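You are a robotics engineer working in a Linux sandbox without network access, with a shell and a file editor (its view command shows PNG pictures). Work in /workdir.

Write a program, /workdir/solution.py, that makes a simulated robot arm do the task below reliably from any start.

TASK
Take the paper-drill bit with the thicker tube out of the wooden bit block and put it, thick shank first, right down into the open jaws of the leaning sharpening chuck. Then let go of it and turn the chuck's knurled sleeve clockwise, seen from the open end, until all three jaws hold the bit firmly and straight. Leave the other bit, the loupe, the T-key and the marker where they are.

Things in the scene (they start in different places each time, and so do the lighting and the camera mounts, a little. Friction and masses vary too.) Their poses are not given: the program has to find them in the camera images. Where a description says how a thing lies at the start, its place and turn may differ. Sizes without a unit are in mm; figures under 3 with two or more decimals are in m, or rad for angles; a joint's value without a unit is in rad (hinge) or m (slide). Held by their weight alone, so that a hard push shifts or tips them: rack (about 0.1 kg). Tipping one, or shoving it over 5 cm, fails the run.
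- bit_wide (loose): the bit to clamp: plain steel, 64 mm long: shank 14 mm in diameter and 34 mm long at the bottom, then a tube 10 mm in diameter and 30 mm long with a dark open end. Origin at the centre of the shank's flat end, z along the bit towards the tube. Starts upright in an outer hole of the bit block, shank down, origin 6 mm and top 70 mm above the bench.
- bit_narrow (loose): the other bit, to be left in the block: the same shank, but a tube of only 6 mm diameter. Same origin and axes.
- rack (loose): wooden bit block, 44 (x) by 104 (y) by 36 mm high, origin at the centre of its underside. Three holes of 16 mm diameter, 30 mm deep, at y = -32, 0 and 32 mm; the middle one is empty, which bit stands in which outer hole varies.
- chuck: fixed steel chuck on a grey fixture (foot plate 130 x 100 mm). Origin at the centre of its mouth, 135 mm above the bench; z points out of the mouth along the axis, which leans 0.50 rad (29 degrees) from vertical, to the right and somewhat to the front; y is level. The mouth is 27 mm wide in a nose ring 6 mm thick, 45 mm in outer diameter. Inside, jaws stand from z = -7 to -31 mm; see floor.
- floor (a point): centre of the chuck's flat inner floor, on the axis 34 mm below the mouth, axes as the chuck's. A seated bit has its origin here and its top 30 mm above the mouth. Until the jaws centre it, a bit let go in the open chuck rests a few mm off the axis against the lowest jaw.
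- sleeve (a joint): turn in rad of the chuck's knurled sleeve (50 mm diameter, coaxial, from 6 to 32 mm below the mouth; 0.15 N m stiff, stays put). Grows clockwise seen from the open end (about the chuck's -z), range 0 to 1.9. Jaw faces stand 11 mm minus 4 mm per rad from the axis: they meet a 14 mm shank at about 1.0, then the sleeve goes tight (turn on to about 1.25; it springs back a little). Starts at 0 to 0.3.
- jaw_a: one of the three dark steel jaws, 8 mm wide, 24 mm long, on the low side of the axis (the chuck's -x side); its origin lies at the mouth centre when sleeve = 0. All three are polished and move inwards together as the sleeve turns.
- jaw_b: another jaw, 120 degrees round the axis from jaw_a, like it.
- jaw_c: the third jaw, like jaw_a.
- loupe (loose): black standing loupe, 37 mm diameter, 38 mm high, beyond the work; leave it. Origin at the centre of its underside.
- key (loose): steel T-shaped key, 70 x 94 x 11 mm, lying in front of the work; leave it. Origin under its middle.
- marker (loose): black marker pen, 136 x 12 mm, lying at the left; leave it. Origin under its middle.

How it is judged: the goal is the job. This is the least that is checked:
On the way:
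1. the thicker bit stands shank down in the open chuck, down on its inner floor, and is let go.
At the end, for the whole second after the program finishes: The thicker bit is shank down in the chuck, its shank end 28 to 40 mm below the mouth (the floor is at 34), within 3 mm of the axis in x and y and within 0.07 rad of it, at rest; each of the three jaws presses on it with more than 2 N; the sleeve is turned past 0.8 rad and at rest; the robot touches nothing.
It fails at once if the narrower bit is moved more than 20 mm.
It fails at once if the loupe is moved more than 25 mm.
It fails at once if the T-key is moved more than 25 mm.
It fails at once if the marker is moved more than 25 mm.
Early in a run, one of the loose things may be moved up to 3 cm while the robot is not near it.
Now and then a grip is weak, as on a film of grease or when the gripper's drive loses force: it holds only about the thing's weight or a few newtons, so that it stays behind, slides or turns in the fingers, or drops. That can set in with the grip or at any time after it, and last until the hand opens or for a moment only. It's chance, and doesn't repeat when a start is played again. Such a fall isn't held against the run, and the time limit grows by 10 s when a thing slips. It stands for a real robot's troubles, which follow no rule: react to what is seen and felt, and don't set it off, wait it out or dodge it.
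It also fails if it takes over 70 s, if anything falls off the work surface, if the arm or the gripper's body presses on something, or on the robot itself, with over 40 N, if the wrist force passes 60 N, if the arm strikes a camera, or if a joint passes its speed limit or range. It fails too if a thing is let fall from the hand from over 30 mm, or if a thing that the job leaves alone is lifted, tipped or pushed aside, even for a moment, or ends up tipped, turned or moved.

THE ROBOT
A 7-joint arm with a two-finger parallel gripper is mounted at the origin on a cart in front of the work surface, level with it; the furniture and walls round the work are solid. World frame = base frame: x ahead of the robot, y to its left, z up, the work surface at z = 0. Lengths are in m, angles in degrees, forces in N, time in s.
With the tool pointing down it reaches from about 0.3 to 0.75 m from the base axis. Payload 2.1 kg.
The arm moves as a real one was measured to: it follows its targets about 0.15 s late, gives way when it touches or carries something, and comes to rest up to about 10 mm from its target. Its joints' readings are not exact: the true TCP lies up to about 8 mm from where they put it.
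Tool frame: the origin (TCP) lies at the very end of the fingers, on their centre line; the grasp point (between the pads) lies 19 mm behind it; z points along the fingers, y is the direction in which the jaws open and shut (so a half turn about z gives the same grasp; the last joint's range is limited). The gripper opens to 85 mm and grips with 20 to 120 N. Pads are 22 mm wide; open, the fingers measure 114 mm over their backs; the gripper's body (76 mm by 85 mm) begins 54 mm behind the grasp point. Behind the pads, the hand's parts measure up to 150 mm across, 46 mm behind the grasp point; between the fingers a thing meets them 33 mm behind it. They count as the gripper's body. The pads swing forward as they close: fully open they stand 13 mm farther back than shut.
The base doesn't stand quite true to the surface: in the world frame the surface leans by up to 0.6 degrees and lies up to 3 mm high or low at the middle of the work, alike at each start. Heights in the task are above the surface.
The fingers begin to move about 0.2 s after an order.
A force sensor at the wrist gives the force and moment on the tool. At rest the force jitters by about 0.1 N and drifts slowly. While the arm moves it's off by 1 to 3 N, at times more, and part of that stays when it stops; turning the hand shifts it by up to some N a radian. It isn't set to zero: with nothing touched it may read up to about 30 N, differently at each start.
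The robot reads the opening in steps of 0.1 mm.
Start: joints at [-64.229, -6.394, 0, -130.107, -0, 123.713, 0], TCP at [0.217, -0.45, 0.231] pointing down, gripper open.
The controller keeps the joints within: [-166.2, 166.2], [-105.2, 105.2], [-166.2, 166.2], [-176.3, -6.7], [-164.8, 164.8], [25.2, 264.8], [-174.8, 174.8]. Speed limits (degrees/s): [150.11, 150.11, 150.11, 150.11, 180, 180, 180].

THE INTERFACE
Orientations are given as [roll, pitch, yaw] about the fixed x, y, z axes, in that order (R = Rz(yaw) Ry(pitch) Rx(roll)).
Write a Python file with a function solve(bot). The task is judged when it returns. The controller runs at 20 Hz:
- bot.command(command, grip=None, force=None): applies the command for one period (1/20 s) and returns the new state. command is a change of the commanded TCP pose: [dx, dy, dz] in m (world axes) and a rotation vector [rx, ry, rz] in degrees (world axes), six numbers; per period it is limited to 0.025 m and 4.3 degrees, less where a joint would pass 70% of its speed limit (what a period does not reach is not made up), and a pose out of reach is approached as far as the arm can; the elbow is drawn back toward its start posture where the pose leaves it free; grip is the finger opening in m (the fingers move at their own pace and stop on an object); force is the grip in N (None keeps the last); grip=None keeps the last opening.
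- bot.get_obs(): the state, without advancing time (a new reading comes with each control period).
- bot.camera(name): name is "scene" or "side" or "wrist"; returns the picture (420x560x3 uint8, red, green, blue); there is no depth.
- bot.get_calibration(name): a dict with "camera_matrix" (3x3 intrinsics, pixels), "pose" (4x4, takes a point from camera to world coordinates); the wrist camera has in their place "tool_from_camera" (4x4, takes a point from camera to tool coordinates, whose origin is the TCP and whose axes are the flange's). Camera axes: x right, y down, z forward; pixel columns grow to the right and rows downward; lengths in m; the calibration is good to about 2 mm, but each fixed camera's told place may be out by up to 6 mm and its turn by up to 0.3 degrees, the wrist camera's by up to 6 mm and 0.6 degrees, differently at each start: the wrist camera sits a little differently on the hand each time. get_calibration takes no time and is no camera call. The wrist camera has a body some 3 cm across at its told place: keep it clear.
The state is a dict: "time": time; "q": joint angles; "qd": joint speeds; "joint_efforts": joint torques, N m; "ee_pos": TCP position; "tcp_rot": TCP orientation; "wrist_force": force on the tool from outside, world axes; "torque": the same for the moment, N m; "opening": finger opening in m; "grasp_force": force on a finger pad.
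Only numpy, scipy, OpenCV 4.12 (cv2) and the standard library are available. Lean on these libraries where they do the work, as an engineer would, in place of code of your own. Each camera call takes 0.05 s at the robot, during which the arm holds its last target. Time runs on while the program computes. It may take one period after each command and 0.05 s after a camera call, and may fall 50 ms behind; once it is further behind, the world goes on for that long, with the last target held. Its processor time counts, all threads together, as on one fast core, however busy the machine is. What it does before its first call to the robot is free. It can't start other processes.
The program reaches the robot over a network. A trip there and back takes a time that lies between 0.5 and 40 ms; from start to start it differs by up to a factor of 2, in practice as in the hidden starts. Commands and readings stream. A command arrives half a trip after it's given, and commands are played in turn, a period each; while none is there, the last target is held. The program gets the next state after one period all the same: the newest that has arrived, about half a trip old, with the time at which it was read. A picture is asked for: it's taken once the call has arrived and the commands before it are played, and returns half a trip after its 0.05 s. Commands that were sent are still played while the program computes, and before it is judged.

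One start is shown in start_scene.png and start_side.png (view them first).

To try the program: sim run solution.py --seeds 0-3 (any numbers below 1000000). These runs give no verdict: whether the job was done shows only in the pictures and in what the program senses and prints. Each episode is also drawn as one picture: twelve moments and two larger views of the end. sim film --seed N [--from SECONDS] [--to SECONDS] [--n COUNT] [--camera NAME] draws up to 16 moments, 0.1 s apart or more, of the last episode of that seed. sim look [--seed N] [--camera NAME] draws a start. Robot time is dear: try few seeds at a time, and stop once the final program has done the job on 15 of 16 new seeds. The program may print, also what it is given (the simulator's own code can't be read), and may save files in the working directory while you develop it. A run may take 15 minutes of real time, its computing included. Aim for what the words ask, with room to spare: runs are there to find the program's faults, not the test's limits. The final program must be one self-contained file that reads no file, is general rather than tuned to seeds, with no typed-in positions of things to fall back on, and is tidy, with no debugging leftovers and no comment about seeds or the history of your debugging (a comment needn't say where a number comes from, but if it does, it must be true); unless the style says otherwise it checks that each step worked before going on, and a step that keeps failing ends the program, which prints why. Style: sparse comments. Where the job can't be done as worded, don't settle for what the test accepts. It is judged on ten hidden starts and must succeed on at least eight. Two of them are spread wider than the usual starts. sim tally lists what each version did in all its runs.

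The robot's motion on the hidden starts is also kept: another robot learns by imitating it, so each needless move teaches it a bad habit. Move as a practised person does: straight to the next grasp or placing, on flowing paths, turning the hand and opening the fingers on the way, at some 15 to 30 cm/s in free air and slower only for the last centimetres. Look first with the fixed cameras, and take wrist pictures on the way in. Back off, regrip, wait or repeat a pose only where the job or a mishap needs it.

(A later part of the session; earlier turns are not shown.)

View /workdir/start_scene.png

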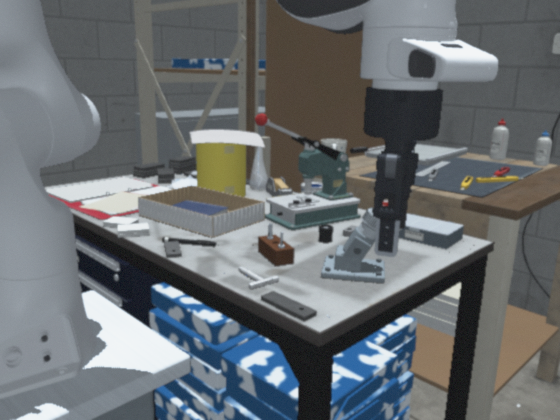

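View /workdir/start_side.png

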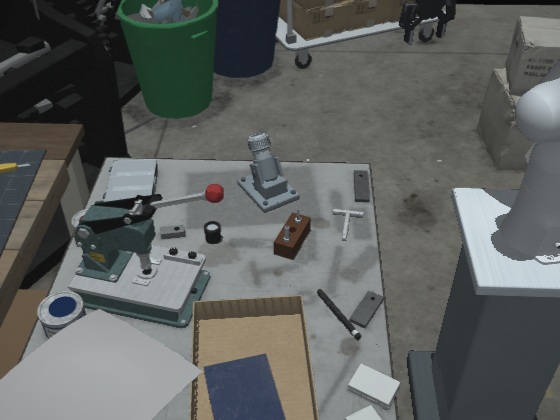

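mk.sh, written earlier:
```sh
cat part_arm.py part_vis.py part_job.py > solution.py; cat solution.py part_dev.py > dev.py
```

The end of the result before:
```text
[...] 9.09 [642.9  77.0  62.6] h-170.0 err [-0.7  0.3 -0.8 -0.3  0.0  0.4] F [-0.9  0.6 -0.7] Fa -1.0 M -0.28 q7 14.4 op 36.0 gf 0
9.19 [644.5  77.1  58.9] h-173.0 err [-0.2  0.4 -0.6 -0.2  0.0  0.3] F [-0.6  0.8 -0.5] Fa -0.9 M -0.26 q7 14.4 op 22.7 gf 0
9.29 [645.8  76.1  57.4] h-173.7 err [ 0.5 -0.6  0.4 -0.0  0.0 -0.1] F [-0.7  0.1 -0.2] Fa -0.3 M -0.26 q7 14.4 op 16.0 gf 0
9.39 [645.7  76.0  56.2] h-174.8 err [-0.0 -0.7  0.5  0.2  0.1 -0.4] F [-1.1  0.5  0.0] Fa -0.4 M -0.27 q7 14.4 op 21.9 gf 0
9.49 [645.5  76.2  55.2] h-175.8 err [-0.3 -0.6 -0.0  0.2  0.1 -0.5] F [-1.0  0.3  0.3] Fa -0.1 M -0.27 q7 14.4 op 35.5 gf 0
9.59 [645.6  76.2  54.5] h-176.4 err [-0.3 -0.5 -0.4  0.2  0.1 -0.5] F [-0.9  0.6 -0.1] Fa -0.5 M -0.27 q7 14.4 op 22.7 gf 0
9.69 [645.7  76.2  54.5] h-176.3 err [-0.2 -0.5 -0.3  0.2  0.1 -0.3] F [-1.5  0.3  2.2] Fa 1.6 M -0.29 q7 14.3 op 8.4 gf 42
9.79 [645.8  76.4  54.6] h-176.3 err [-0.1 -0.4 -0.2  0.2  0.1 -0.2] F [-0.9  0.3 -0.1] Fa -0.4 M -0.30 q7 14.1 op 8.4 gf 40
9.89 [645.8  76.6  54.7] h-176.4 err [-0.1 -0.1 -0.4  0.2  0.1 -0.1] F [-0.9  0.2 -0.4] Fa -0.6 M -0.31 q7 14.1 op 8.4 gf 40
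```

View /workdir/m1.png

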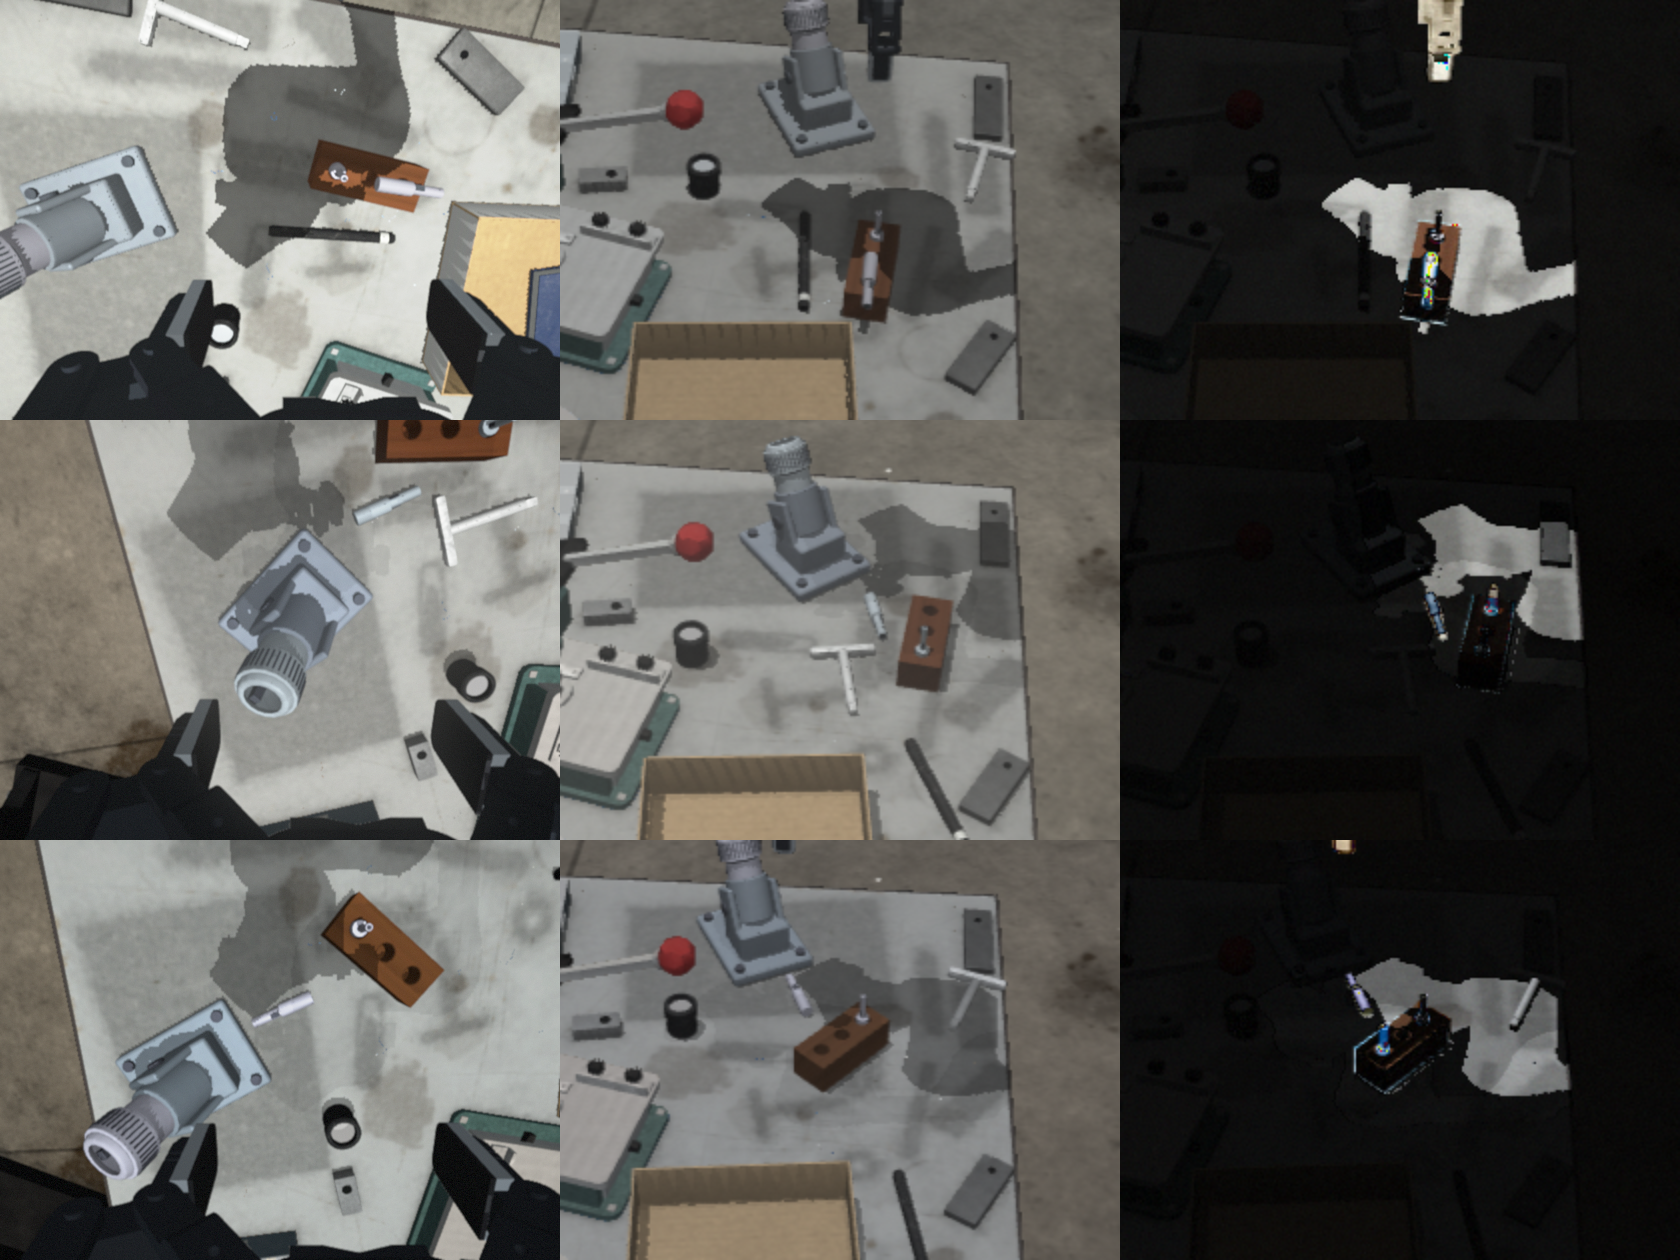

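```bash
cd /workdir && cat part_arm.py
```

```bash
cd /workdir && cat part_vis.py
```

```bash
cd /workdir && cat part_job.py; cat part_dev.py f_drop2.py f_look.py mk.sh rv.py viz.py
```

```text
"""Put the thicker paper-drill bit into the leaning chuck and tighten the sleeve."""
from collections import deque
from copy import copy

import cv2
import numpy as np
from scipy.spatial import ConvexHull
from scipy.spatial.transform import Rotation

MM = 1e-3
DT = 0.05
EX, EY, EZ = np.eye(3)


class Failure(Exception):
    pass


class Slip(Exception):
    pass


def unit(v):
    return v / np.linalg.norm(v, axis=-1, keepdims=True)


def turn(rotvec):
    return cv2.Rodrigues(np.asarray(rotvec, float))[0]


def pose(p=(0, 0, 0), R=np.eye(3)):
    T = np.eye(4)
    T[:3, :3], T[:3, 3] = R, p
    return T


def apply(T, X):
    return X @ T[:3, :3].T + T[:3, 3]


def shifted(T, d):
    """T moved by d[:3] and turned about its own origin by d[3:], in the parent's axes."""
    return pose(T[:3, 3] + d[:3], turn(d[3:]) @ T[:3, :3])


def difference(A, B):
    return np.r_[A[:3, 3] - B[:3, 3], Rotation.from_matrix(A[:3, :3] @ B[:3, :3].T).as_rotvec()]


def swing(a, b):
    """The shortest rotation that takes direction a to b."""
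    return Rotation.align_vectors([b], [a])[0].as_matrix()


# ---------------------------------------------------------------- motion

LINKS = [(0, .333, 0), (0, 0, -1), (0, .316, 1), (.0825, 0, 1), (-.0825, .384, -1), (0, 0, 1), (.088, 0, 1)]
# An effective model of the arm's give, fitted to its logged motion.
JOINT_STIFFNESS = np.diag([520., 85, 190, 130, 140, 65, 4])
TOOL_STIFFNESS = np.diag([430.] * 3 + [6.] * 3)
JOINT_FRICTION = np.array([1.1, 1.5, .63, 1.7, 2.6, 1.9, .12])
JOINT_DAMPING = np.array([54., 11, 14.7, 22, 14.7, 6.9, .46])
LAG, DELAY = .11, .043
P_GAIN, I_GAIN, D_GAIN = np.repeat([.36, .18], 3), np.repeat([2.4, 2.], 3), .055


def jacobian(q, tcp):
    T, columns = np.eye(4), []
    for (a, d, twist), angle in zip(LINKS, np.radians(q)):
        T = T @ pose(a * EX, turn(twist * np.pi / 2 * EX)) @ pose(d * EZ, turn(angle * EZ))
        columns.append(np.r_[np.cross(T[:3, 2], tcp - T[:3, 3]), T[:3, 2]])
    return np.array(columns).T


class Arm:
    """A lead pose runs along straight legs; the arm tracks its moving average, which rounds the corners."""

    WINDOW = np.array([1, 2, 3, 3, 3, 3, 3, 3, 2, 1]) / 24

    def __init__(self, bot):
        self.bot = bot
        self.read(bot.get_obs())
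        self.sent = self.tcp
        self.integral, self.drag = np.zeros(6), np.zeros(7)
        self.grip = self.squeeze = None
        self.yielding = self.carrying = False
        self.halt()

    def halt(self):
        self.lead = self.ref = self.previous = self.expected = self.tcp
        self.trail = deque([self.tcp] * len(self.WINDOW), len(self.WINDOW))
        self.velocity, self.error = np.zeros(6), np.zeros(6)
        self.look, self.look_now = None, False

    def read(self, obs):
        self.obs, self.time = obs, obs["time"]
        self.tcp = pose(obs["ee_pos"], Rotation.from_euler("xyz", obs["tcp_rot"], degrees=True).as_matrix())

    def update(self, obs):
        elapsed = obs["time"] - self.time
        self.read(obs)
        delayed = shifted(self.ref, difference(self.previous, self.ref) * DELAY / DT)
        self.expected = shifted(self.expected, difference(delayed, self.expected) * (1 - np.exp(-elapsed / LAG)))
        self.previous = self.ref

    def correction(self, velocity):
        """What to add to the reference so that the soft, sticky joints stay on it."""
        error = np.zeros(6) if self.yielding else difference(self.expected, self.tcp)
        q = self.obs["q"]
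        J = jacobian(q, self.tcp[:3, 3])
        inverse = J.T @ np.linalg.inv(J @ J.T + 1e-4 * np.eye(6))
        elbow = (np.eye(7) - inverse @ J)[2] * np.radians(q[2])
        self.drag = np.clip(self.drag + 40 * (inverse @ (velocity + 1.4 * error) - elbow), -1, 1)
        torque = JOINT_FRICTION * self.drag + JOINT_DAMPING * (inverse @ velocity)
        give = J @ np.linalg.solve(JOINT_STIFFNESS + J.T @ TOOL_STIFFNESS @ J, torque)
        inertia = .011 * (velocity - self.velocity) / DT * np.repeat([1, 0], 3)
        limit = np.repeat([.02, .06], 3)
        self.integral = np.clip(self.integral + I_GAIN * DT * error, -limit, limit)
        feedback = P_GAIN * error + self.integral + D_GAIN * (error - self.error) / DT
        self.velocity, self.error = velocity, error
        return give + inertia - .045 * velocity + feedback

    def step(self):
        self.trail.append(self.lead)
        ref = shifted(self.lead, self.WINDOW @ [difference(T, self.lead) for T in self.trail])
        velocity, self.ref = difference(ref, self.ref) / DT, ref
        offset = self.correction(velocity)
        if self.look and self.look_now:
            look, self.look, self.look_now = self.look, None, False
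            look()
            return
        if self.look:  # a picture takes the place of the next command, so go half of that step now
            offset, self.look_now = offset + velocity * DT / 2, True
        d = difference(shifted(ref, offset), self.sent)
        d /= max(1, np.linalg.norm(d[:3]) / .024, np.linalg.norm(d[3:]) / .074)
        self.sent = shifted(self.sent, d)
        self.update(self.bot.command(np.r_[d[:3], np.degrees(d[3:])], grip=self.grip, force=self.squeeze))
        if self.carrying and self.obs["opening"] < .005:
            raise Slip("the bit slipped out of the fingers")

    def go(self, goal, speed, spin=1.0, watch=None):
        """Lead towards goal (a pose, or a function giving the latest one); False if watch() breaks off."""
        while True:
            d = difference(goal() if callable(goal) else goal, self.lead)
            periods = max(np.linalg.norm(d[:3]) / speed, np.linalg.norm(d[3:]) / spin) / DT
            self.lead = shifted(self.lead, d / max(periods, 1))
            self.step()
            if watch and watch():
                return False
            if periods <= 1:
                return True

    def wait(self, done, seconds):
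        end = self.time + seconds
        while not done():
            if self.time > end:
                return False
            self.step()
        return True

    def settle(self, goal, within, watch=None):
        def arrived():
            self.lead = goal()
            if watch:
                watch()
            return not self.look and np.linalg.norm(self.lead[:3, 3] - self.tcp[:3, 3]) < within
        return self.wait(arrived, 2.)
```

```text


# ---------------------------------------------------------------- vision
# An outline is an array [sample, (point, tangent, outward), xyz] in a thing's own frame.

class View:
    def __init__(self, image, K, camera):
        self.K, self.camera = K, camera
        r, g, b = cv2.split(cv2.GaussianBlur(image.astype(np.float32), (0, 0), .6))
        grey, wood = (r + g + b) / 3, r - 1.5 * g + .5 * b
        scale = 1 / (cv2.blur(grey, (15, 15)) + 25)
        self.layers = {"wood": (wood / 80)[..., None],
                       "all": cv2.merge([np.log(grey + 60) * 1.4, wood * scale, (b - g) * 1.5 * scale])}
        self.clear = np.ones(grey.shape, np.uint8)

    def project(self, X):
        Y = (X - self.camera[:3, 3]) @ self.camera[:3, :3]
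        return Y[..., :2] / np.maximum(Y[..., 2:], .01) * self.K[0, 0] + self.K[:2, 2]

    def hidden_by(self, solids):
        view = copy(self)
        view.clear = self.clear.copy()
        for X in solids:
            hull = cv2.convexHull(np.int32(np.round(self.project(X))))
            cv2.fillConvexPoly(view.clear, hull, 0)
            cv2.polylines(view.clear, [hull], True, 0, 5)
        return view

    def trace(self, outline, T):
        """Points of the outline at pose T, with their pixels and outward image normals."""
        E = outline(apply(np.linalg.inv(T), self.camera[:3, 3]))
        X, tangent, outward = apply(T, E[:, 0]), E[:, 1] @ T[:3, :3].T, E[:, 2] @ T[:3, :3].T
        uv = self.project(X)
        normal = unit(self.project(X + 1e-4 * tangent) - uv + 1e-9)[:, ::-1] * [1, -1]
        flip = ((self.project(X + 1e-4 * outward) - uv) * normal).sum(1) < 0
        normal[flip] *= -1
        return X, uv, normal

    def search(self, outline, layer, poses, shifts, blur, count=1):
        """The poses, each tried at every shift, whose outline lies best along the picture's edges."""
        traces = [self.trace(outline, T) for T in poses]
        extremes = box(*zip(shifts.min(0), shifts.max(0))) / MM
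        covered = self.project(np.vstack([X for X, _, _ in traces])[:, None] + extremes).reshape(-1, 2)
        low = np.clip(covered.min(0) - 10, 0, np.array(self.clear.shape[::-1]) - 20).astype(int)
        high = np.maximum(covered.max(0) + 10, low + 20).astype(int)
        window = np.s_[low[1]:high[1], low[0]:high[0]]
        image = self.layers[layer][window]
        g = (cv2.Sobel(image, -1, 1, 0) + 1j * cv2.Sobel(image, -1, 0, 1)).reshape(image.shape) / 8
        signed = layer == "wood"
        field = -g[..., 0] if signed else (g * g).sum(2)
        field = field / (abs(field) + (.02 if signed else .02 ** 2)) * self.clear[window]
        field = cv2.GaussianBlur(np.float32(np.dstack([field.real, field.imag])), (0, 0), blur)
        P = (self.K - np.outer([*low, 0], EZ)) @ self.camera[:3, :3].T
        offsets, found = np.float32(shifts @ P.T), []
        for T, (X, _, normal) in zip(poses, traces):
            n = (normal @ [1, 1j]) ** (1 if signed else 2)
            u, v, w = (offsets[:, [i]] + np.float32((X - self.camera[:3, 3]) @ P[i]) for i in range(3))
            samples = cv2.remap(field, u / w, v / w, cv2.INTER_LINEAR).reshape(len(shifts), -1)
            score = samples @ np.float32(np.c_[n.real, n.imag].ravel()) / len(X)
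            found.append((score.max(), pose(T[:3, 3] + shifts[score.argmax()], T[:3, :3])))
        return [T for _, T in sorted(found, key=lambda f: -f[0])[:count]]

    def edges(self, layer, uv, normal, reach):
        """Offset along each normal to the nearby edge, whether there is one, and whether it is in sight."""
        s = np.arange(-reach - 1, reach + 1.01, .5)
        at = np.float32(uv[:, None] + normal[:, None] * s[:, None])
        profile = np.atleast_3d(cv2.remap(self.layers[layer], at, None, cv2.INTER_LINEAR))
        slope = profile[:, 2:] - profile[:, :-2]
        slope = -slope[..., 0] if layer == "wood" else np.linalg.norm(slope, axis=2)
        a, b, c, s = slope[:, :-2], slope[:, 1:-1], slope[:, 2:], s[2:-2]
        strength = np.where((b >= a) & (b >= c) & (b > .018), np.sqrt(abs(b)), 0) * np.exp(-(s / reach) ** 2)
        k = np.arange(len(uv)), strength.argmax(1)
        offset = s[k[1]] + .25 * (a[k] - c[k]) / np.minimum(a[k] - 2 * b[k] + c[k], -1e-6)
        seen = cv2.remap(self.clear, at, None, cv2.INTER_NEAREST).all(1)
        return offset, seen & (strength[k] > 0), seen

    def fit(self, outline, layer, T, sigma, reaches=(3, 2, 1.5, 1.5), prior=None):
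        """Refine pose T, held to the prior by sigma (mm, degrees, own axes); also gives the share of edge found."""
        prior = T if prior is None else prior
        stiffness = np.diag(1 / (np.array(sigma) * np.repeat([MM, np.pi / 180], 3)) ** 2)
        for reach in reaches:
            X, uv, normal = self.trace(outline, T)
            offset, found, seen = self.edges(layer, uv, normal, reach)
            motions = [axis + 0 * X for axis in T[:3, :3].T] + [np.cross(axis, X - T[:3, 3]) for axis in T[:3, :3].T]
            J = ((self.project(X + 1e-5 * np.array(motions)) - uv) * normal).sum(2).T / 1e-5
            pull, d = difference(np.linalg.inv(T) @ prior, np.eye(4)), np.zeros(6)
            for _ in range(3):
                weight = 2 * found / (1 + ((offset - J @ d) / (.3 * reach)) ** 2)
                d = np.linalg.solve(J.T * weight @ J + stiffness, J.T @ (weight * offset) + stiffness @ pull)
            T = T @ pose(d[:3], turn(d[3:]))
        return T, np.sum(found & (abs(offset - J @ d) < .7)) / max(seen.sum(), len(X) / 3)


def line(a, b, outward=EZ, n=10):
    a, b = np.array(a) * MM, np.array(b) * MM
    X = a + (b - a) * np.linspace(.08, .92, n)[:, None]
    return np.stack([X, unit(b - a) + 0 * X, outward + 0 * X], 1)


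def circle(centre, radius, n=24):
    angle = np.arange(n) * 2 * np.pi / n
    radial = np.c_[np.cos(angle), np.sin(angle), np.zeros(n)]
    return np.stack([(centre + radius * radial) * MM, radial[:, [1, 0, 2]] * [-1, 1, 0], radial], 1)


def flanks(eye, radius, z0, z1, n=8):
    """The two silhouette lines of a cylinder about the z axis."""
    spread = np.arccos(min(1, radius * MM / np.hypot(*eye[:2])))
    sides = [turn(EZ * (np.arctan2(eye[1], eye[0]) + a)) @ EX for a in (-spread, spread)]
    return np.vstack([line(radius * s + z0 * EZ, radius * s + z1 * EZ, s, n) for s in sides])


def facing(ring, eye):
    return ring[((eye - ring[:, 0]) * ring[:, 2]).sum(1) > 0]


def box(x, y, z):
    return np.array([(a, b, c) for a in x for b in y for c in z]) * MM


def barrel(radius, z0, z1):
    return np.vstack([circle(z * EZ, radius, 12)[:, 0] for z in (z0, z1)])


def unhidden(E, eye, solids):
    ahead = swing(unit(-eye), EZ)
    flat = lambda X: (lambda Y: Y[:, :2] / Y[:, 2:])((X - eye) @ ahead.T)
    for X in solids:
        planes = ConvexHull(flat(X)).equations
        E = E[(flat(E[:, 0]) @ planes[:, :2].T + planes[:, 2]).max(1) > 0]
    return E


def grid(x, y, step, axes=(EX, EY)):
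    return np.array([a * axes[0] + b * axes[1] for a in np.arange(x[0], x[1] + step / 2, step)
                     for b in np.arange(y[0], y[1] + step / 2, step)])


def block_edges(eye, half, bottom, top, n):
    """Silhouette of an upright box."""
    E, corners = [], [(1, -1), (1, 1), (-1, 1), (-1, -1)]
    normals = [EX, EY, -EX, -EY]
    shown = [eye @ v > abs(v[:2] @ half) * MM for v in normals]
    for i in range(4):
        a, b = np.multiply(corners[i], half), np.multiply(corners[(i + 1) % 4], half)
        z = bottom if shown[i] else top
        E.append(line([*a, z], [*b, z], normals[i] + (-EZ if shown[i] else EZ), int(n * np.hypot(*(a - b)))))
        if shown[i] != shown[i - 1]:
            E.append(line([*a, bottom], [*a, top], normals[i] + normals[i - 1], max(1, int(.6 * n * (top - bottom)))))
    return np.vstack(E)


def rack_outline(eye):
    """Origin at the centre of the top face."""
    return block_edges(eye, (22, 52), -36, 0, .22)


def standing_bit_outline(eye, tube=5):
    """The part above the block; origin at the top of the tube."""
    collar = unhidden(circle(-30 * EZ, 7), eye, [barrel(tube + .5, -30, 0)])
    return np.vstack([circle(0 * EZ, tube), circle(0 * EZ, .8 * tube, 12), flanks(eye, tube, -28, 0, 10), collar])


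PIVOT = 10.5  # mm from the top of the tube to the middle of the pads' hold
TIP = 64 - PIVOT


def bit_outline(eye):
    """The whole bit; origin at the pivot."""
    top, shoulder, tip = PIVOT, PIVOT - 30, -TIP
    if eye[2] > tip * MM:
        end = facing(circle(tip * EZ, 7, 40), eye)
    else:
        end = circle(tip * EZ, 7, 30)
    collar = circle(shoulder * EZ, 7, 30)
    collar = unhidden(collar, eye, [barrel(5.3, shoulder, top)]) if eye[2] > shoulder * MM else facing(collar, eye)
    rim = circle(top * EZ, 5, 20)
    return np.vstack([end, collar, rim if eye[2] > top * MM else facing(rim, eye),
                      flanks(eye, 7, tip, shoulder, 12), flanks(eye, 5, shoulder, top, 10)])


LEAN = turn(.5 * EY)
PLATE = np.array([-46.6, 0, -135])


def chuck_outline(eye):
    """Origin at the mouth, z up, x the way the chuck leans."""
    local = eye @ LEAN
    sleeve, body = barrel(26.5, -33, 0) @ LEAN.T, barrel(28, -115, -33) @ LEAN.T
    cheeks = np.vstack([box((-88, -35), (-35, 35), (-125, -95)), box((-18, 18), (-35, 35), (-100, -52)) @ LEAN.T])
    plate = [block_edges(eye - PLATE * MM, (65, 50), .6, 10, .18) + [PLATE * MM, (0, 0, 0), (0, 0, 0)]]
    plate += [circle(PLATE + (52.3 * a, 38.2 * b, 16.4), 6.1, 10) for a in (-1, 1) for b in (-1, 1)]
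    rim = circle(-6.2 * EZ, 24.7, 48)
    if local[2] > .4 * np.linalg.norm(local):
        head = [rim, flanks(local, 25.6, -30, -10, 6), circle(0 * EZ, 14.55, 36)]
    else:
        head = [facing(rim, local), flanks(local, 25.6, -30, -9, 10), facing(circle(-32 * EZ, 24.7, 32), local),
                flanks(local, 21, -50, -36, 6), facing(circle(-.5 * EZ, 22, 24), local)]
    return np.vstack([unhidden(np.vstack(plate), eye, [sleeve, body, cheeks]), np.vstack(head) @ LEAN.T])


def setback(opening):
    """How far (mm) the pads stand behind the TCP."""
    return 57.15 * (.9945 - np.sqrt(1 - (opening / MM / 114.3 - .105) ** 2))


def finger_outline(opening):
    """Edges of the pads that face the wrist camera, dark side inwards; tool frame."""
    z, E = -setback(opening), []
    for s in (-1, 1):
        y = s * opening / MM / 2
        E += [line((-8, y, z), (8, y, z), EZ, 14), line((11, y, z - 9), (11, y, z - 20), EX, 8),
              line((-8.8, y, z), (-8.8, y + 7 * s, z), EZ, 8),
              line((-11, y, z - 22), (-11, y, z - 36), -EX, 6)]
    return np.vstack(E)


def hand_solids(opening):
    y, z = opening / MM / 2, -setback(opening)
    solids = [box((-15, 40), (-45, 45), (-100, -75))]
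    for s in (-1, 1):
        solids += [box((-11, 11), (s * y, s * (y + 7.5)), (z - 45, z)),
                   box((-8, 8), (s * y, s * (y + 15)), (z - 45, z - 14)),
                   np.vstack([box((-14, 20), (s * (y + 1), s * (y + 28)), (z - 45,)),
                              box((-20, 20), (s * 8, s * 65), (-85,))])]
    return solids


def yawed(T, degrees):
    return [T @ pose(R=turn(np.radians(a) * EZ)) for a in degrees]


def best_fit(view, outline, layer, starts, sigma):
    return max((view.fit(outline, layer, T, sigma) for T in starts), key=lambda f: f[1])


def survey(view, outline, layer, height, yaws):
    """Look for a thing all over the bench within the arm's reach."""
    poses, shifts = yawed(pose((.525, 0, height)), yaws), grid((-.2, .2), (-.3, .3), .006)
    return best_fit(view, outline, layer, view.search(outline, layer, poses, shifts, 1.3, 4), (20, 20, 1, .2, .2, 10))


def bit_place(rack, end):
    return rack @ pose((0, .032 * end, .034))


def thickness(view, top):
    """How much more the bit there looks like the 10 mm tube than the 6 mm one."""
    scores = []
    for radius in (5, 3):
        outline = lambda eye: np.vstack([flanks(eye, radius, -24, 0, 12), circle(0 * EZ, radius, 12)])
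        _, uv, normal = view.trace(outline, top)
        shifts = grid((-1, 1), (-1, 1), .5)[:, None, :2]
        inner, outer = (cv2.remap(view.layers["all"], np.float32(uv + shifts + k * normal), None, cv2.INTER_LINEAR)
                        for k in (-.5, .5))
        scores.append(np.sqrt(np.linalg.norm(outer - inner, axis=2)).mean(1).max())
    return scores[0] - scores[1]
```

```text


# ---------------------------------------------------------------- planning

SAFE_STRETCH, SAFE_FOLD = .69, .26
STANDOFF = .068
SENSOR = .18  # from the TCP back to the force sensor


def grip_pose(lean, depth=PIVOT * MM):
    """A thing's frame in the tool frame, the hand leaning from its axis towards the camera's side."""
    return pose((0, 0, -depth), turn(-lean * EY) @ np.diag([1., -1, -1]))


def hand_for(point, axis, heading, held):
    return pose(point, swing(EZ, axis) @ turn(heading * EZ)) @ np.linalg.inv(held)


def stretch(tcp):
    """Shoulder-to-wrist distance that a TCP pose needs; the straight arm spans 0.719."""
    w = apply(tcp, -.2804 * EZ) - .333 * EZ
    along = w @ tcp[:3, 2]
    return np.hypot(np.sqrt(w @ w - along ** 2) - .088, along)


def least_lean(degrees, poses):
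    """The first lean at which all of poses(lean) are within comfortable reach."""
    leans = np.radians(degrees)
    return next((a for a in leans if max(map(stretch, poses(a))) < SAFE_STRETCH), leans[-1])


def clearance(tcp, obstacles):
    """Least gap between hand and camera, on their way in along the fingers, and a list of (centre, radius)."""
    balls = np.array([(0, 20, -15, 14), (0, -20, -15, 14), (0, 38, -60, 26), (0, -38, -60, 26), (0, 0, -110, 50),
                      (-76, 14, -141, 28), (-40, 7, -150, 25), (0, 0, -180, 50), (50, 50, -210, 30)]) * MM
    centres = np.array([apply(tcp, balls[:, :3] - back * EZ) for back in (0, .04, .08)])
    return min((np.linalg.norm(centres - c, axis=2) - balls[:, 3]).min() - r for c, r in obstacles)


# ---------------------------------------------------------------- the job

class Job:
    def __init__(self, bot):
        self.bot, self.arm = bot, Arm(bot)
        wrist = bot.get_calibration("wrist")
        self.K, self.mount = wrist["camera_matrix"], wrist["tool_from_camera"]
        self.held = self.gripped = None
        self.bit_seen = self.chuck_seen = False

    def run(self):
        self.calibrate_wrist()
        self.survey_bench()
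        fetch = self.pick_from_rack
        for _ in range(5):
            try:
                fetch()
                self.carry()
                self.insert()
                self.release()
                break
            except Slip as mishap:
                print("Recovering:", mishap)
                fetch = self.recover()
                if fetch is None:
                    break
        else:
            raise Failure("the bit keeps getting away")
        self.tighten()
        self.withdraw()

    @property
    def wide_end(self):
        return 2 * self.votes.argmax() - 1

    @property
    def mouth(self):
        return self.chuck[:3, 3]

    @property
    def axis(self):
        return self.chuck[:3, :3] @ LEAN[:, 2]

    @property
    def outward(self):
        """The hand's heading at the chuck: the sleeve's turn then swings it past the line from the base."""
        return np.arctan2(self.mouth[1], self.mouth[0]) + np.radians(20)

    # seeing

    def picture(self, name):
        image = self.bot.camera(name)
        self.arm.update(self.bot.get_obs())
        return image

    def wrist_view(self):
        """A wrist picture, the same with the hand masked out, and the hand's pose."""
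        tcp, opening = self.arm.tcp, self.arm.obs["opening"]
        view = View(self.picture("wrist"), self.K, tcp @ self.mount)
        return view, view.hidden_by([apply(tcp, X) for X in hand_solids(opening)]), tcp

    def glances(self, target, distances, look):
        """A watcher that looks each time the hand comes within one more of these distances of its target."""
        due = list(distances)

        def watch():
            gap = np.linalg.norm(target()[:3, 3] - self.arm.tcp[:3, 3])
            if due and gap < due[0] and not self.arm.look:
                due[:] = [d for d in due if d < gap]
                self.arm.look = look
        return watch

    def calibrate_wrist(self):
        """Find where the camera really sits from how it sees the pads."""
        view = View(self.picture("wrist"), self.K, self.mount)
        outline = lambda eye: finger_outline(self.arm.obs["opening"])
        starts = view.search(outline, "all", [pose(z * EZ) for z in (-.005, 0, .005)],
                             grid((-.008, .008), (-.008, .008), .001), 1.5, 3)
        fits = [view.fit(outline, "all", T, (5, 5, 5, .3, .3, .5), (4, 3, 2, 1.5, 1.5), np.eye(4)) for T in starts]
        tool, support = max(fits, key=lambda f: f[1])
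        if support < .5:
            raise Failure("the wrist camera can't make out the fingers")
        self.mount = np.linalg.inv(tool) @ self.mount

    def survey_bench(self):
        side = self.bot.get_calibration("side")
        view = View(self.picture("side"), side["camera_matrix"], side["pose"])
        self.chuck, chuck_support = survey(view, chuck_outline, "all", .135, range(-126, 0, 8))
        self.rack, rack_support = survey(view, rack_outline, "wood", .036, range(-90, 90, 10))
        if chuck_support < .4 or rack_support < .5:
            raise Failure("the chuck or the bit block isn't to be seen")
        self.upright = self.chuck[:3, :3]
        self.votes = np.array([thickness(view, bit_place(self.rack, end)) for end in (-1, 1)]) / 3
        self.top = bit_place(self.rack, self.wide_end)

    def see_rack(self):
        _, view, _ = self.wrist_view()
        level = pose(self.rack[:3, 3], swing(self.rack[:3, 2], EZ) @ self.rack[:3, :3])
        start, = view.search(rack_outline, "wood", yawed(level, range(-18, 19, 6)),
                             grid((-.044, .044), (-.044, .044), .004), 3)
        rack, support = view.fit(rack_outline, "wood", start, (20, 20, 8, .5, .5, 10), (6, 4, 2, 1.5))
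        if support > .5:
            self.rack = rack
            self.votes += [thickness(view, bit_place(rack, end)) for end in (-1, 1)]
            self.top, support = view.fit(standing_bit_outline, "all", bit_place(rack, self.wide_end),
                                         (1, 1, .3, .7, .7, 1))
            self.bit_seen = support > .45

    def see_held(self, view, tcp):
        """Measure the bit in the fingers; if it has slid or turned, search for it."""
        sigma = (1, .3, 1, .3, 1.5, .1)
        bit, support = view.fit(bit_outline, "all", tcp @ self.held, sigma, prior=tcp @ self.gripped)
        if support < .62:
            starts = [tcp @ self.gripped @ pose(R=turn(a * EY)) for a in np.radians(range(-48, 49, 4))]
            start, = view.search(bit_outline, "all", starts,
                                 grid((-.006, .006), (-.022, .012), .001, starts[12][:3, [0, 2]].T), 1)
            moved, better = view.fit(bit_outline, "all", start, (2, .3, 2, .3, 3, .1))
            if better < max(.6, support + .15):
                return
            bit, self.gripped = moved, np.linalg.inv(tcp) @ moved
        self.held = np.linalg.inv(tcp) @ bit

    def see_chuck(self):
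        whole, past_hand, tcp = self.wrist_view()
        if self.held is not None:
            self.see_held(whole, tcp)
            bit = apply(tcp @ self.held, barrel(7, -TIP, PIVOT))
        else:
            bit = apply(self.chuck @ pose(R=LEAN), barrel(6, -10, 30))
        view = past_hand.hidden_by([bit])
        start, sigma = pose(self.mouth, self.upright), (10, 10, 10, .7, .7, 3)
        chuck, support = view.fit(chuck_outline, "all", start, sigma, (4, 3, 2, 1.5)) if self.chuck_seen else (None, 0)
        if support < .62:
            start, = view.search(chuck_outline, "all", [start],
                                 grid((-.018, .018), (-.018, .018), .0015, view.camera[:3, :2].T), 2)
            chuck, support = max((chuck, support), view.fit(chuck_outline, "all", start, sigma, (4, 3, 2, 1.5)),
                                 key=lambda f: f[1])
        if support > (.55 if self.chuck_seen else .42):
            self.chuck, self.chuck_seen = chuck, True
        return past_hand

    def see_seated(self):
        """Where in the chuck's frame the top of the bit is, if the bit stands in the chuck."""
        view = self.see_chuck()
        frame = self.chuck @ pose(R=LEAN)
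        starts = view.search(standing_bit_outline, "all", [frame @ pose(z * EZ) for z in (.029, .031)],
                             grid((-.006, .006), (-.006, .006), .0007, frame[:3, :2].T), .8, 2)
        top, support = best_fit(view, standing_bit_outline, "all", starts, (1.5, 1.5, 1, 2, 2, .1))
        return apply(np.linalg.inv(frame), top[:3, 3]) if support > .48 else None

    def see_fallen(self, around, spread, yaws):
        _, view, _ = self.wrist_view()
        lying = [T @ pose(R=turn(np.pi / 2 * EY)) for T in yawed(pose(around), yaws)]
        starts = view.search(lambda eye: bit_outline(eye)[::2], "all", lying,
                             grid((-spread, spread), (-spread, spread), .002 + spread / 120), 1.6, 6)
        bit, support = best_fit(view, bit_outline, "all", starts, (5, 10, 10, 8, 3, .1))
        self.bit_seen = support > .6
        if self.bit_seen:
            self.fallen = bit

    # fetching the bit

    def open(self, width, enough):
        self.arm.grip = width
        if not self.arm.wait(lambda: self.arm.obs["opening"] > enough, 1.5):
            raise Failure("the fingers won't open")

    def close(self, squeeze):
        """Shut the fingers, once more if the grip comes out weak; gives the opening."""
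        arm = self.arm

        def stopped():
            openings.append(arm.obs["opening"])
            return len(openings) > 2 and openings[0] - openings[-1] > .003 and openings[-2] - openings[-1] < .0005
        for again in (False, True):
            if again:
                print("Recovering: weak grip")
                self.open(arm.obs["opening"] + .014, arm.obs["opening"] + .01)
                arm.wait(lambda: False, .1)
            arm.grip, arm.squeeze, openings = 0., squeeze, []
            arm.wait(stopped, 1.5)
            if arm.obs["opening"] < .002 or arm.wait(lambda: arm.obs["grasp_force"] > squeeze / 3, .2):
                break
        return arm.obs["opening"]

    def take(self, bit):
        opening = self.close(40)
        if not .0065 < opening < .0155:
            raise Slip(f"the fingers shut to {opening / MM:.1f} mm, which is not the thick tube")
        self.held = np.linalg.inv(self.arm.tcp) @ bit
        self.held[1, 3] = 0
        self.gripped, self.arm.carrying = self.held, True

    def room(self, hand):
        return clearance(hand, [(self.mouth - self.axis * d, r) for d, r in ((.018, .031), (.06, .04), (.1, .05))])

    def pick_from_rack(self):
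        arm = self.arm
        self.heading, self.bit_seen = self.outward, False
        held = grip_pose(least_lean(range(16, 30, 2), lambda a: [self.over_chuck(STANDOFF, grip_pose(a))]))
        hand = lambda heading: hand_for(self.top[:3, 3] - PIVOT * MM * EZ, EZ, heading, held)
        heading = max((self.heading + np.radians(a) for a in (0, -20, 20, -40, 40, -60, 60, -80, 80, -100)),
                      key=lambda h: min(self.room(hand(h)), .025) + min(stretch(hand(h) @ pose(-.1 * EZ)), SAFE_FOLD) / 4)
        back = lambda d: lambda: hand(heading) @ pose(-d * EZ)
        watch = self.glances(back(0), (.2, .125, .075, .042), self.see_rack)
        arm.grip = .036
        if np.linalg.norm(difference(back(0)(), arm.tcp)[:3]) > .14:
            arm.go(back(.145), .27, watch=watch)
        arm.go(back(.035), .14, watch=watch)
        if not arm.wait(lambda: watch() or self.bit_seen, .8):
            raise Slip("the thick bit isn't in the block")
        arm.go(back(0), .06, watch=watch)
        arm.settle(back(0), .003, watch)
        self.take(arm.lead @ held)
        arm.go(pose(.04 * EZ) @ arm.lead, .06)

    def recover(self):
        """Find where the bit has got to; gives the way to fetch it, or None if it has dropped into the chuck."""
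        arm = self.arm
        over_mouth = self.held is not None and self.tip()[0] < .03 and self.tip()[1] < .01
        self.held, arm.carrying = None, False
        arm.halt()
        self.open(.068 if over_mouth else .036, .02)
        if over_mouth:
            self.face_chuck()
            if self.see_seated() is not None:
                return None
        elif np.linalg.norm((arm.tcp[:3, 3] - self.top[:3, 3])[:2]) < .04:
            above = arm.lead @ pose(-max(0, self.top[2, 3] + .025 - arm.tcp[2, 3]) * EZ)
            arm.go(above, .1)
            arm.settle(lambda: above, .005)
            self.bit_seen = False
            self.see_rack()
            if self.bit_seen:
                return self.pick_from_rack
        return self.pick_from_bench

    def find_fallen(self):
        """Look down from above where the bit was lost, then from nearer the base and from further out."""
        arm = self.arm
        lost, level = arm.tcp[:3, 3], self.rack[2, 3] - .029
        arm.grip = .085
        arm.go(arm.lead @ pose(-max(0, .2 - lost[2]) * EZ), .2)
        for dx, dy in ((0, -.02), (-.13, -.08), (.11, -.08)):
            x, y = np.clip(lost[0] + dx, .38, .66), min(lost[1] + dy, .08)
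            overhead = hand_for((x, y, .24), EZ, np.arctan2(y, x), grip_pose(0, 0))
            arm.go(overhead, .25)
            arm.settle(lambda: overhead, .006)
            self.see_fallen((x, y, level), .22, range(0, 360, 10))
            if self.bit_seen:
                return overhead
        raise Failure("the bit has fallen and isn't to be seen")

    def pick_from_bench(self):
        """Take the lying bit across its tube; it then goes into the chuck with the hand at its side."""
        arm = self.arm
        overhead = self.find_fallen()
        facing_out = np.arctan2(overhead[1, 0], overhead[0, 0])

        def hand(lean):
            along = np.arctan2(self.fallen[1, 2], self.fallen[0, 2])
            twist = np.clip((along - facing_out + np.pi) % (2 * np.pi) - np.pi, -2.75, 2.75)
            frame = pose(self.fallen[:3, 3], turn((facing_out + twist) * EZ) @ turn(np.pi / 2 * EY))
            return frame @ np.linalg.inv(grip_pose(lean, .003))

        def look():
            along = np.degrees(np.arctan2(self.fallen[1, 2], self.fallen[0, 2]))
            self.see_fallen(self.fallen[:3, 3], .025, along + np.arange(-16, 17, 8))

        def touched():
            watch()
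            forces.append(arm.obs["wrist_force"][2])
            return len(forces) > 2 and min(forces[-2:]) - np.median(forces[-24:]) > 3

        lean = max(np.radians((72, 64, 84)), key=lambda a: min(self.room(hand(a)), .015))
        if self.room(hand(lean)) < -.008:
            raise Failure("the bit has fallen too close to the chuck to be picked up")
        back = lambda d: lambda: hand(lean) @ pose(-d * EZ)
        forces, watch = [], self.glances(back(0), (.13, .08, .045), look)
        arm.grip = .028
        arm.go(back(.2), .25, 1.2)
        arm.go(back(.06), .14, watch=watch)
        arm.settle(back(.06), .025, watch)
        if not self.bit_seen:
            raise Slip("the bit isn't where it seemed to lie")
        if arm.go(back(.008), .06, watch=touched) and arm.go(back(-.005), .025, watch=touched):
            arm.wait(touched, .5)
        arm.halt()
        if arm.tcp[2, 3] > hand(lean)[2, 3] + .008:
            raise Failure("the fingers can't get down beside the fallen bit")
        arm.lead = pose(.0008 * EZ) @ arm.lead
        self.take(pose(self.fallen[:3, 3], arm.tcp[:3, :3] @ grip_pose(lean)[:3, :3]))
        self.heading = np.arctan2(self.chuck[1, 0], self.chuck[0, 0]) + np.radians(25)
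        arm.go(back(.03), .08)
        arm.go(back(.2), .2)
        if np.linalg.norm(difference(overhead, arm.lead)[3:]) > 1.5:
            arm.go(overhead, .2, 1.2)

    # placing it

    def over_chuck(self, gap, held=None):
        """The hand's pose with the shank's end this far above the mouth."""
        held = self.held if held is None else held
        return hand_for(self.mouth + self.axis * (gap + TIP * MM), self.axis, self.heading, held)

    def tip(self):
        """Height of the shank's end above the mouth, and its distance from the axis."""
        d = apply(self.arm.tcp @ self.held, -TIP * MM * EZ) - self.mouth
        return d @ self.axis, np.linalg.norm(np.cross(d, self.axis))

    def carry(self):
        arm = self.arm
        tip = apply(arm.lead @ self.held, -TIP * MM * EZ)
        height = max(.115, .19 - .27 * np.linalg.norm((self.mouth + STANDOFF * self.axis - tip)[:2]))
        arm.go(arm.lead @ pose(EZ * max(0, height - tip[2]) / arm.lead[2, 2]), .2)
        self.chuck_seen = False
        watch = self.glances(lambda: self.over_chuck(0), (.11,), self.see_chuck)
        arm.go(lambda: self.over_chuck(STANDOFF), .23, watch=watch)

    def insert(self):
        arm = self.arm
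        at = lambda gap: lambda: self.over_chuck(gap)

        def touched():
            watch()
            forces.append(arm.obs["wrist_force"] @ self.axis)
            return self.tip()[0] < .012 and len(forces) > 2 and min(forces[-2:]) - np.median(forces[-24:]) > 3

        def lined_up():
            watch()
            arm.lead = self.over_chuck(.008)
            height, off_axis = self.tip()
            return self.chuck_seen and height < .04 and off_axis < .001 + .06 * height

        for _ in range(3):
            forces, watch = [], self.glances(at(0), (.06, .04, .02), self.see_chuck)
            arm.go(at(.008), .065, watch=watch)
            if not arm.wait(lined_up, 2.) and not self.chuck_seen:
                raise Failure("the wrist camera can't find the chuck")
            if arm.go(at(-.026), .05, watch=touched) and arm.go(at(-.039), .025, watch=touched):
                arm.wait(touched, .5)
            arm.halt()
            print("tip", self.tip(), arm.time)
            if self.tip()[0] < -.028:
                return
            print("Recovering: the bit stopped short of the chuck's floor")
            arm.go(pose((.035 - self.tip()[0]) * self.axis) @ arm.lead, .06)
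            arm.wait(lambda: self.tip()[0] > .025, 1.)
            self.chuck_seen = False
        raise Failure("the bit won't go down into the chuck")

    def release(self):
        arm = self.arm
        sideways = -arm.tcp[:3, 2] @ self.axis < .7
        self.held, arm.carrying, arm.yielding = None, False, True
        self.open(.068, .05 if sideways else .014)
        arm.yielding = False
        if sideways:
            self.face_chuck()
            if self.see_seated() is None:
                raise Slip("the bit isn't standing in the chuck")

    def face_chuck(self):
        above = hand_for(self.mouth + .025 * self.axis, self.axis, self.outward, grip_pose(np.radians(20), 0))
        self.arm.go(above, .1)
        self.arm.settle(lambda: above, .004)
        self.chuck_seen = False

    # clamping it

    def on_sleeve(self, lean, heading):
        return hand_for(self.mouth - .018 * self.axis, self.axis, heading, grip_pose(lean, 0))

    def tighten(self):
        arm = self.arm
        lean = least_lean(range(0, 22, 2), lambda a: [self.on_sleeve(a, self.outward - t) for t in (0, .6, 1.2)])
        grasp = self.on_sleeve(lean, self.outward)
        for _ in range(4):
            arm.go(grasp, .06, .7)
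            arm.settle(lambda: grasp, .0025)
            arm.yielding = True
            tight = .044 < self.close(60) < .054 and self.turn_sleeve()
            arm.halt()
            self.open(.068, .055)
            arm.yielding = False
            if tight:
                return
            print("Recovering: the sleeve isn't tight yet")
        raise Failure("the sleeve won't go tight")

    def turn_sleeve(self):
        """Turn clockwise until the moment climbs as it does a quarter radian after the jaws meet the shank."""
        arm = self.arm
        start, grasp, rest, history = arm.tcp, arm.lead, arm.obs["wrist_force"], []
        angle = turned = 0
        while turned < 1.45 and len(history) < 100:
            angle = min(angle + (.9 if angle < .8 else .5) * DT, 1.65)
            arm.lead = pose(self.mouth, turn(-angle * self.axis)) @ pose(-self.mouth) @ grasp
            arm.step()
            turned = difference(start, arm.tcp)[3:] @ self.axis
            lever = apply(arm.tcp, -SENSOR * EZ) - self.mouth
            moment = (arm.obs["torque"] + np.cross(lever, arm.obs["wrist_force"] - rest)) @ self.axis
            history.append((turned, moment))
            slack = min(m for t, m in history if t > turned - .5)
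            if len(history) > 2 and min(m for _, m in history[-2:]) - slack > .6:
                print("turned", turned, moment - slack)
                return True
        return False

    def withdraw(self):
        arm = self.arm
        away = pose(.055 * self.axis) @ arm.lead
        if stretch(away) > SAFE_STRETCH:
            away = pose(-.025 * unit(self.mouth * [1, 1, 0])) @ away
        arm.go(away, .13)
        arm.settle(lambda: away, .006)
        top = self.see_seated()
        print("final", top)
        if top is None or np.hypot(*top[:2]) > .003:
            raise Failure("the sleeve is tight, but the bit doesn't look centred in the jaws")
        print("Done: the bit is clamped.")


def solve(bot):
    try:
        Job(bot).run()
    except Failure as reason:
        print("Stopped:", reason)


import pickle as _p, os as _os, traceback as _tb
_LOG={'obs':[],'pics':[],'fits':[],'marks':[],'cal':{}}
class _Proxy:
    def __init__(s,b): s.b=b
    def get_obs(s): return s.b.get_obs()
    def get_calibration(s,n): c=_LOG['cal'][n]=s.b.get_calibration(n); return c
    def command(s,c,grip=None,force=None):
        o=s.b.command(c,grip=grip,force=force); a=_J[0].arm
        _LOG['obs'].append([o,a.sent,a.ref,a.expected,grip]); return o
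    def camera(s,n):
        a=s.b.get_obs(); im=s.b.camera(n); _LOG['pics'].append((n,im,a,s.b.get_obs())); return im
_J=[]
_fit=View.fit
def _f(self,outline,layer,T,*a,**k):
    r=_fit(self,outline,layer,T,*a,**k)
    _LOG['fits'].append((len(_LOG['pics'])-1,outline.__name__,layer,self.K,self.camera,self.clear,T,r[0],r[1])); return r
View.fit=_f
def _wrap(n,f):
    def g(self,*a,**k):
        _LOG['marks'].append((n,self.arm.time,len(_LOG['obs']))); return f(self,*a,**k)
    return g
for _n in ('pick_from_rack','pick_from_bench','find_fallen','carry','insert','release','tighten','withdraw','close','turn_sleeve'):
    if hasattr(Job,_n): setattr(Job,_n,_wrap(_n,getattr(Job,_n)))
_init=Job.__init__
def _i(self,b): _J.append(self); _init(self,b)
Job.__init__=_i
_solve=solve
def solve(bot):
    try: _solve(_Proxy(bot))
    except Exception: print(_tb.format_exc())
    _LOG['job']={k:v for k,v in vars(_J[0]).items() if isinstance(v,(np.ndarray,float,int))}
    c=bot.get_calibration('side')['pose']; name='%06d'%(int(abs(c[:3].sum())*1e9)%1000000)
    print('log',name,' '.join('%s@%.1f'%m[:2] for m in _LOG['marks']))
    _p.dump(_LOG,open('/workdir/d/r%s.pkl'%name,'wb'))

_up=Arm.update
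def _u(self,o):
    _up(self,o)
    if _LOG['obs'] and _LOG['obs'][-1][0] is o: _LOG['obs'][-1][3]=self.expected
Arm.update=_u

# fault: the bit falls out in the first carry; only look for it
_c=_Proxy.command
def _cmd(s,c,grip=None,force=None):
    a=_J[0].arm; t=[m[1] for m in _LOG['marks'] if m[0]=='carry']
    if t and WHEN<a.time-t[0]<WHEN+.25: grip=.016
    return _c(s,c,grip,force)
_Proxy.command=_cmd
_sf=Job.see_fallen
def _s(self,*a):
    self.wrist_view(); self.picture('side'); _LOG.setdefault('look',[]).append((len(_LOG['pics'])-2,a,self.arm.tcp@self.mount))
    if len(_LOG['look'])==2: raise Failure('enough')
Job.see_fallen=_s
cat part_arm.py part_vis.py part_job.py > solution.py; cat solution.py part_dev.py > dev.py
import pickle,sys
import solution as S
from solution import *
from viz import *
np.set_printoptions(precision=1,suppress=True,linewidth=220,floatmode='fixed')
f=lambda T:difference(T,np.eye(4))*([1e3]*3+[57.3]*3)
def tool(o):return pose(o['ee_pos'],Rotation.from_euler('xyz',o['tcp_rot'],degrees=True).as_matrix())
def load(n):return pickle.load(open(f'd/r{n}.pkl','rb'))
def fits(L):
    out=[];best={}
    for F in L['fits']:
        if (F[0],F[1]) not in best or F[-1]>best[F[0],F[1]][-1]:best[F[0],F[1]]=F
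    for i,(n,im,a,b) in enumerate(L['pics']):
        items=[];txt='%.1f'%a['time']
        for (k,name),(_,_,layer,K,cam,clear,T0,T,s) in best.items():
            if k!=i:continue
            v=View(im,K,cam);v.clear=clear;o=getattr(S,name,None) or (lambda e:finger_outline(a['opening']));items.append((o,T,layer));txt+=' %.2f'%s
            print('%.2f %-22s'%(a['time'],name),f(T) if name!='bit_outline' else f(np.linalg.inv(tool(a))@T@np.diag([1,-1,-1,1])),'%.2f'%s)
        if items:out.append(draw(im,v,items,300 if i==0 else 220,txt=txt))
        else:out.append(cv2.resize(im[...,::-1],(460,460)))
    sheet(out)
def trace(L,t0,t1,st=1):
    ax=L['job']['chuck'][:3,:3]@LEAN[:,2];m=L['job']['chuck'][:3,3];F0=L['obs'][0][0]['wrist_force']
    for o,sent,ref,ex,g in L['obs'][::st]:
        if t0<=o['time']<=t1:
            T=tool(o);print('%.2f'%o['time'],T[:3,3]*1e3,'h%.1f'%((T[:3,3]-m)@ax*1e3),'err',difference(T,ex)*([1e3]*3+[57.3]*3),'F',o['wrist_force']-F0,'Fa %.1f'%((o['wrist_force']-F0)@ax),'M %.2f'%(o['torque']@ax),'q7 %.1f'%o['q'][6],'op %.1f'%(o['opening']*1e3),'gf %.0f'%o['grasp_force'])
if __name__=='__main__':
    L=load(sys.argv[1])
    if len(sys.argv)==2:fits(L)
    else:trace(L,float(sys.argv[2]),float(sys.argv[3]),*map(int,sys.argv[4:]))
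import cv2,numpy as np
def draw(img,view,items,w=200,size=460,txt='',c=None):
    U=[];C=[]
    for o,T,layer in items:
        X,uv,n=view.trace(o,T);off,f,seen=view.edges(layer,uv,n,1.5);U.append(uv);C+=[(0,255,0) if a and abs(b)<.7 else (0,0,255) if s else (255,0,0) for a,b,s in zip(f,off,seen)]
    U=np.vstack(U);x,y=np.clip((U.mean(0) if c is None else np.array(c)).astype(int)-w//2,0,[560-w,420-w]);f=size/w
    im=cv2.resize(img[y:y+w,x:x+w,::-1],(size,size),interpolation=cv2.INTER_CUBIC)
    for a,c in zip((U-[x,y]+.5)*f-.5,C): cv2.circle(im,tuple(np.int32(np.clip(a,-999,999)*16)),14,c,-1,cv2.LINE_AA,4)
    cv2.putText(im,txt,(5,18),0,.55,(0,255,255),1);return im
def sheet(ims,n=4,f='m1.png'):
    ims=list(ims)+[ims[0]*0]*(-len(ims)%n);cv2.imwrite(f,np.vstack([np.hstack(ims[i:i+n]) for i in range(0,len(ims),n)]))
```

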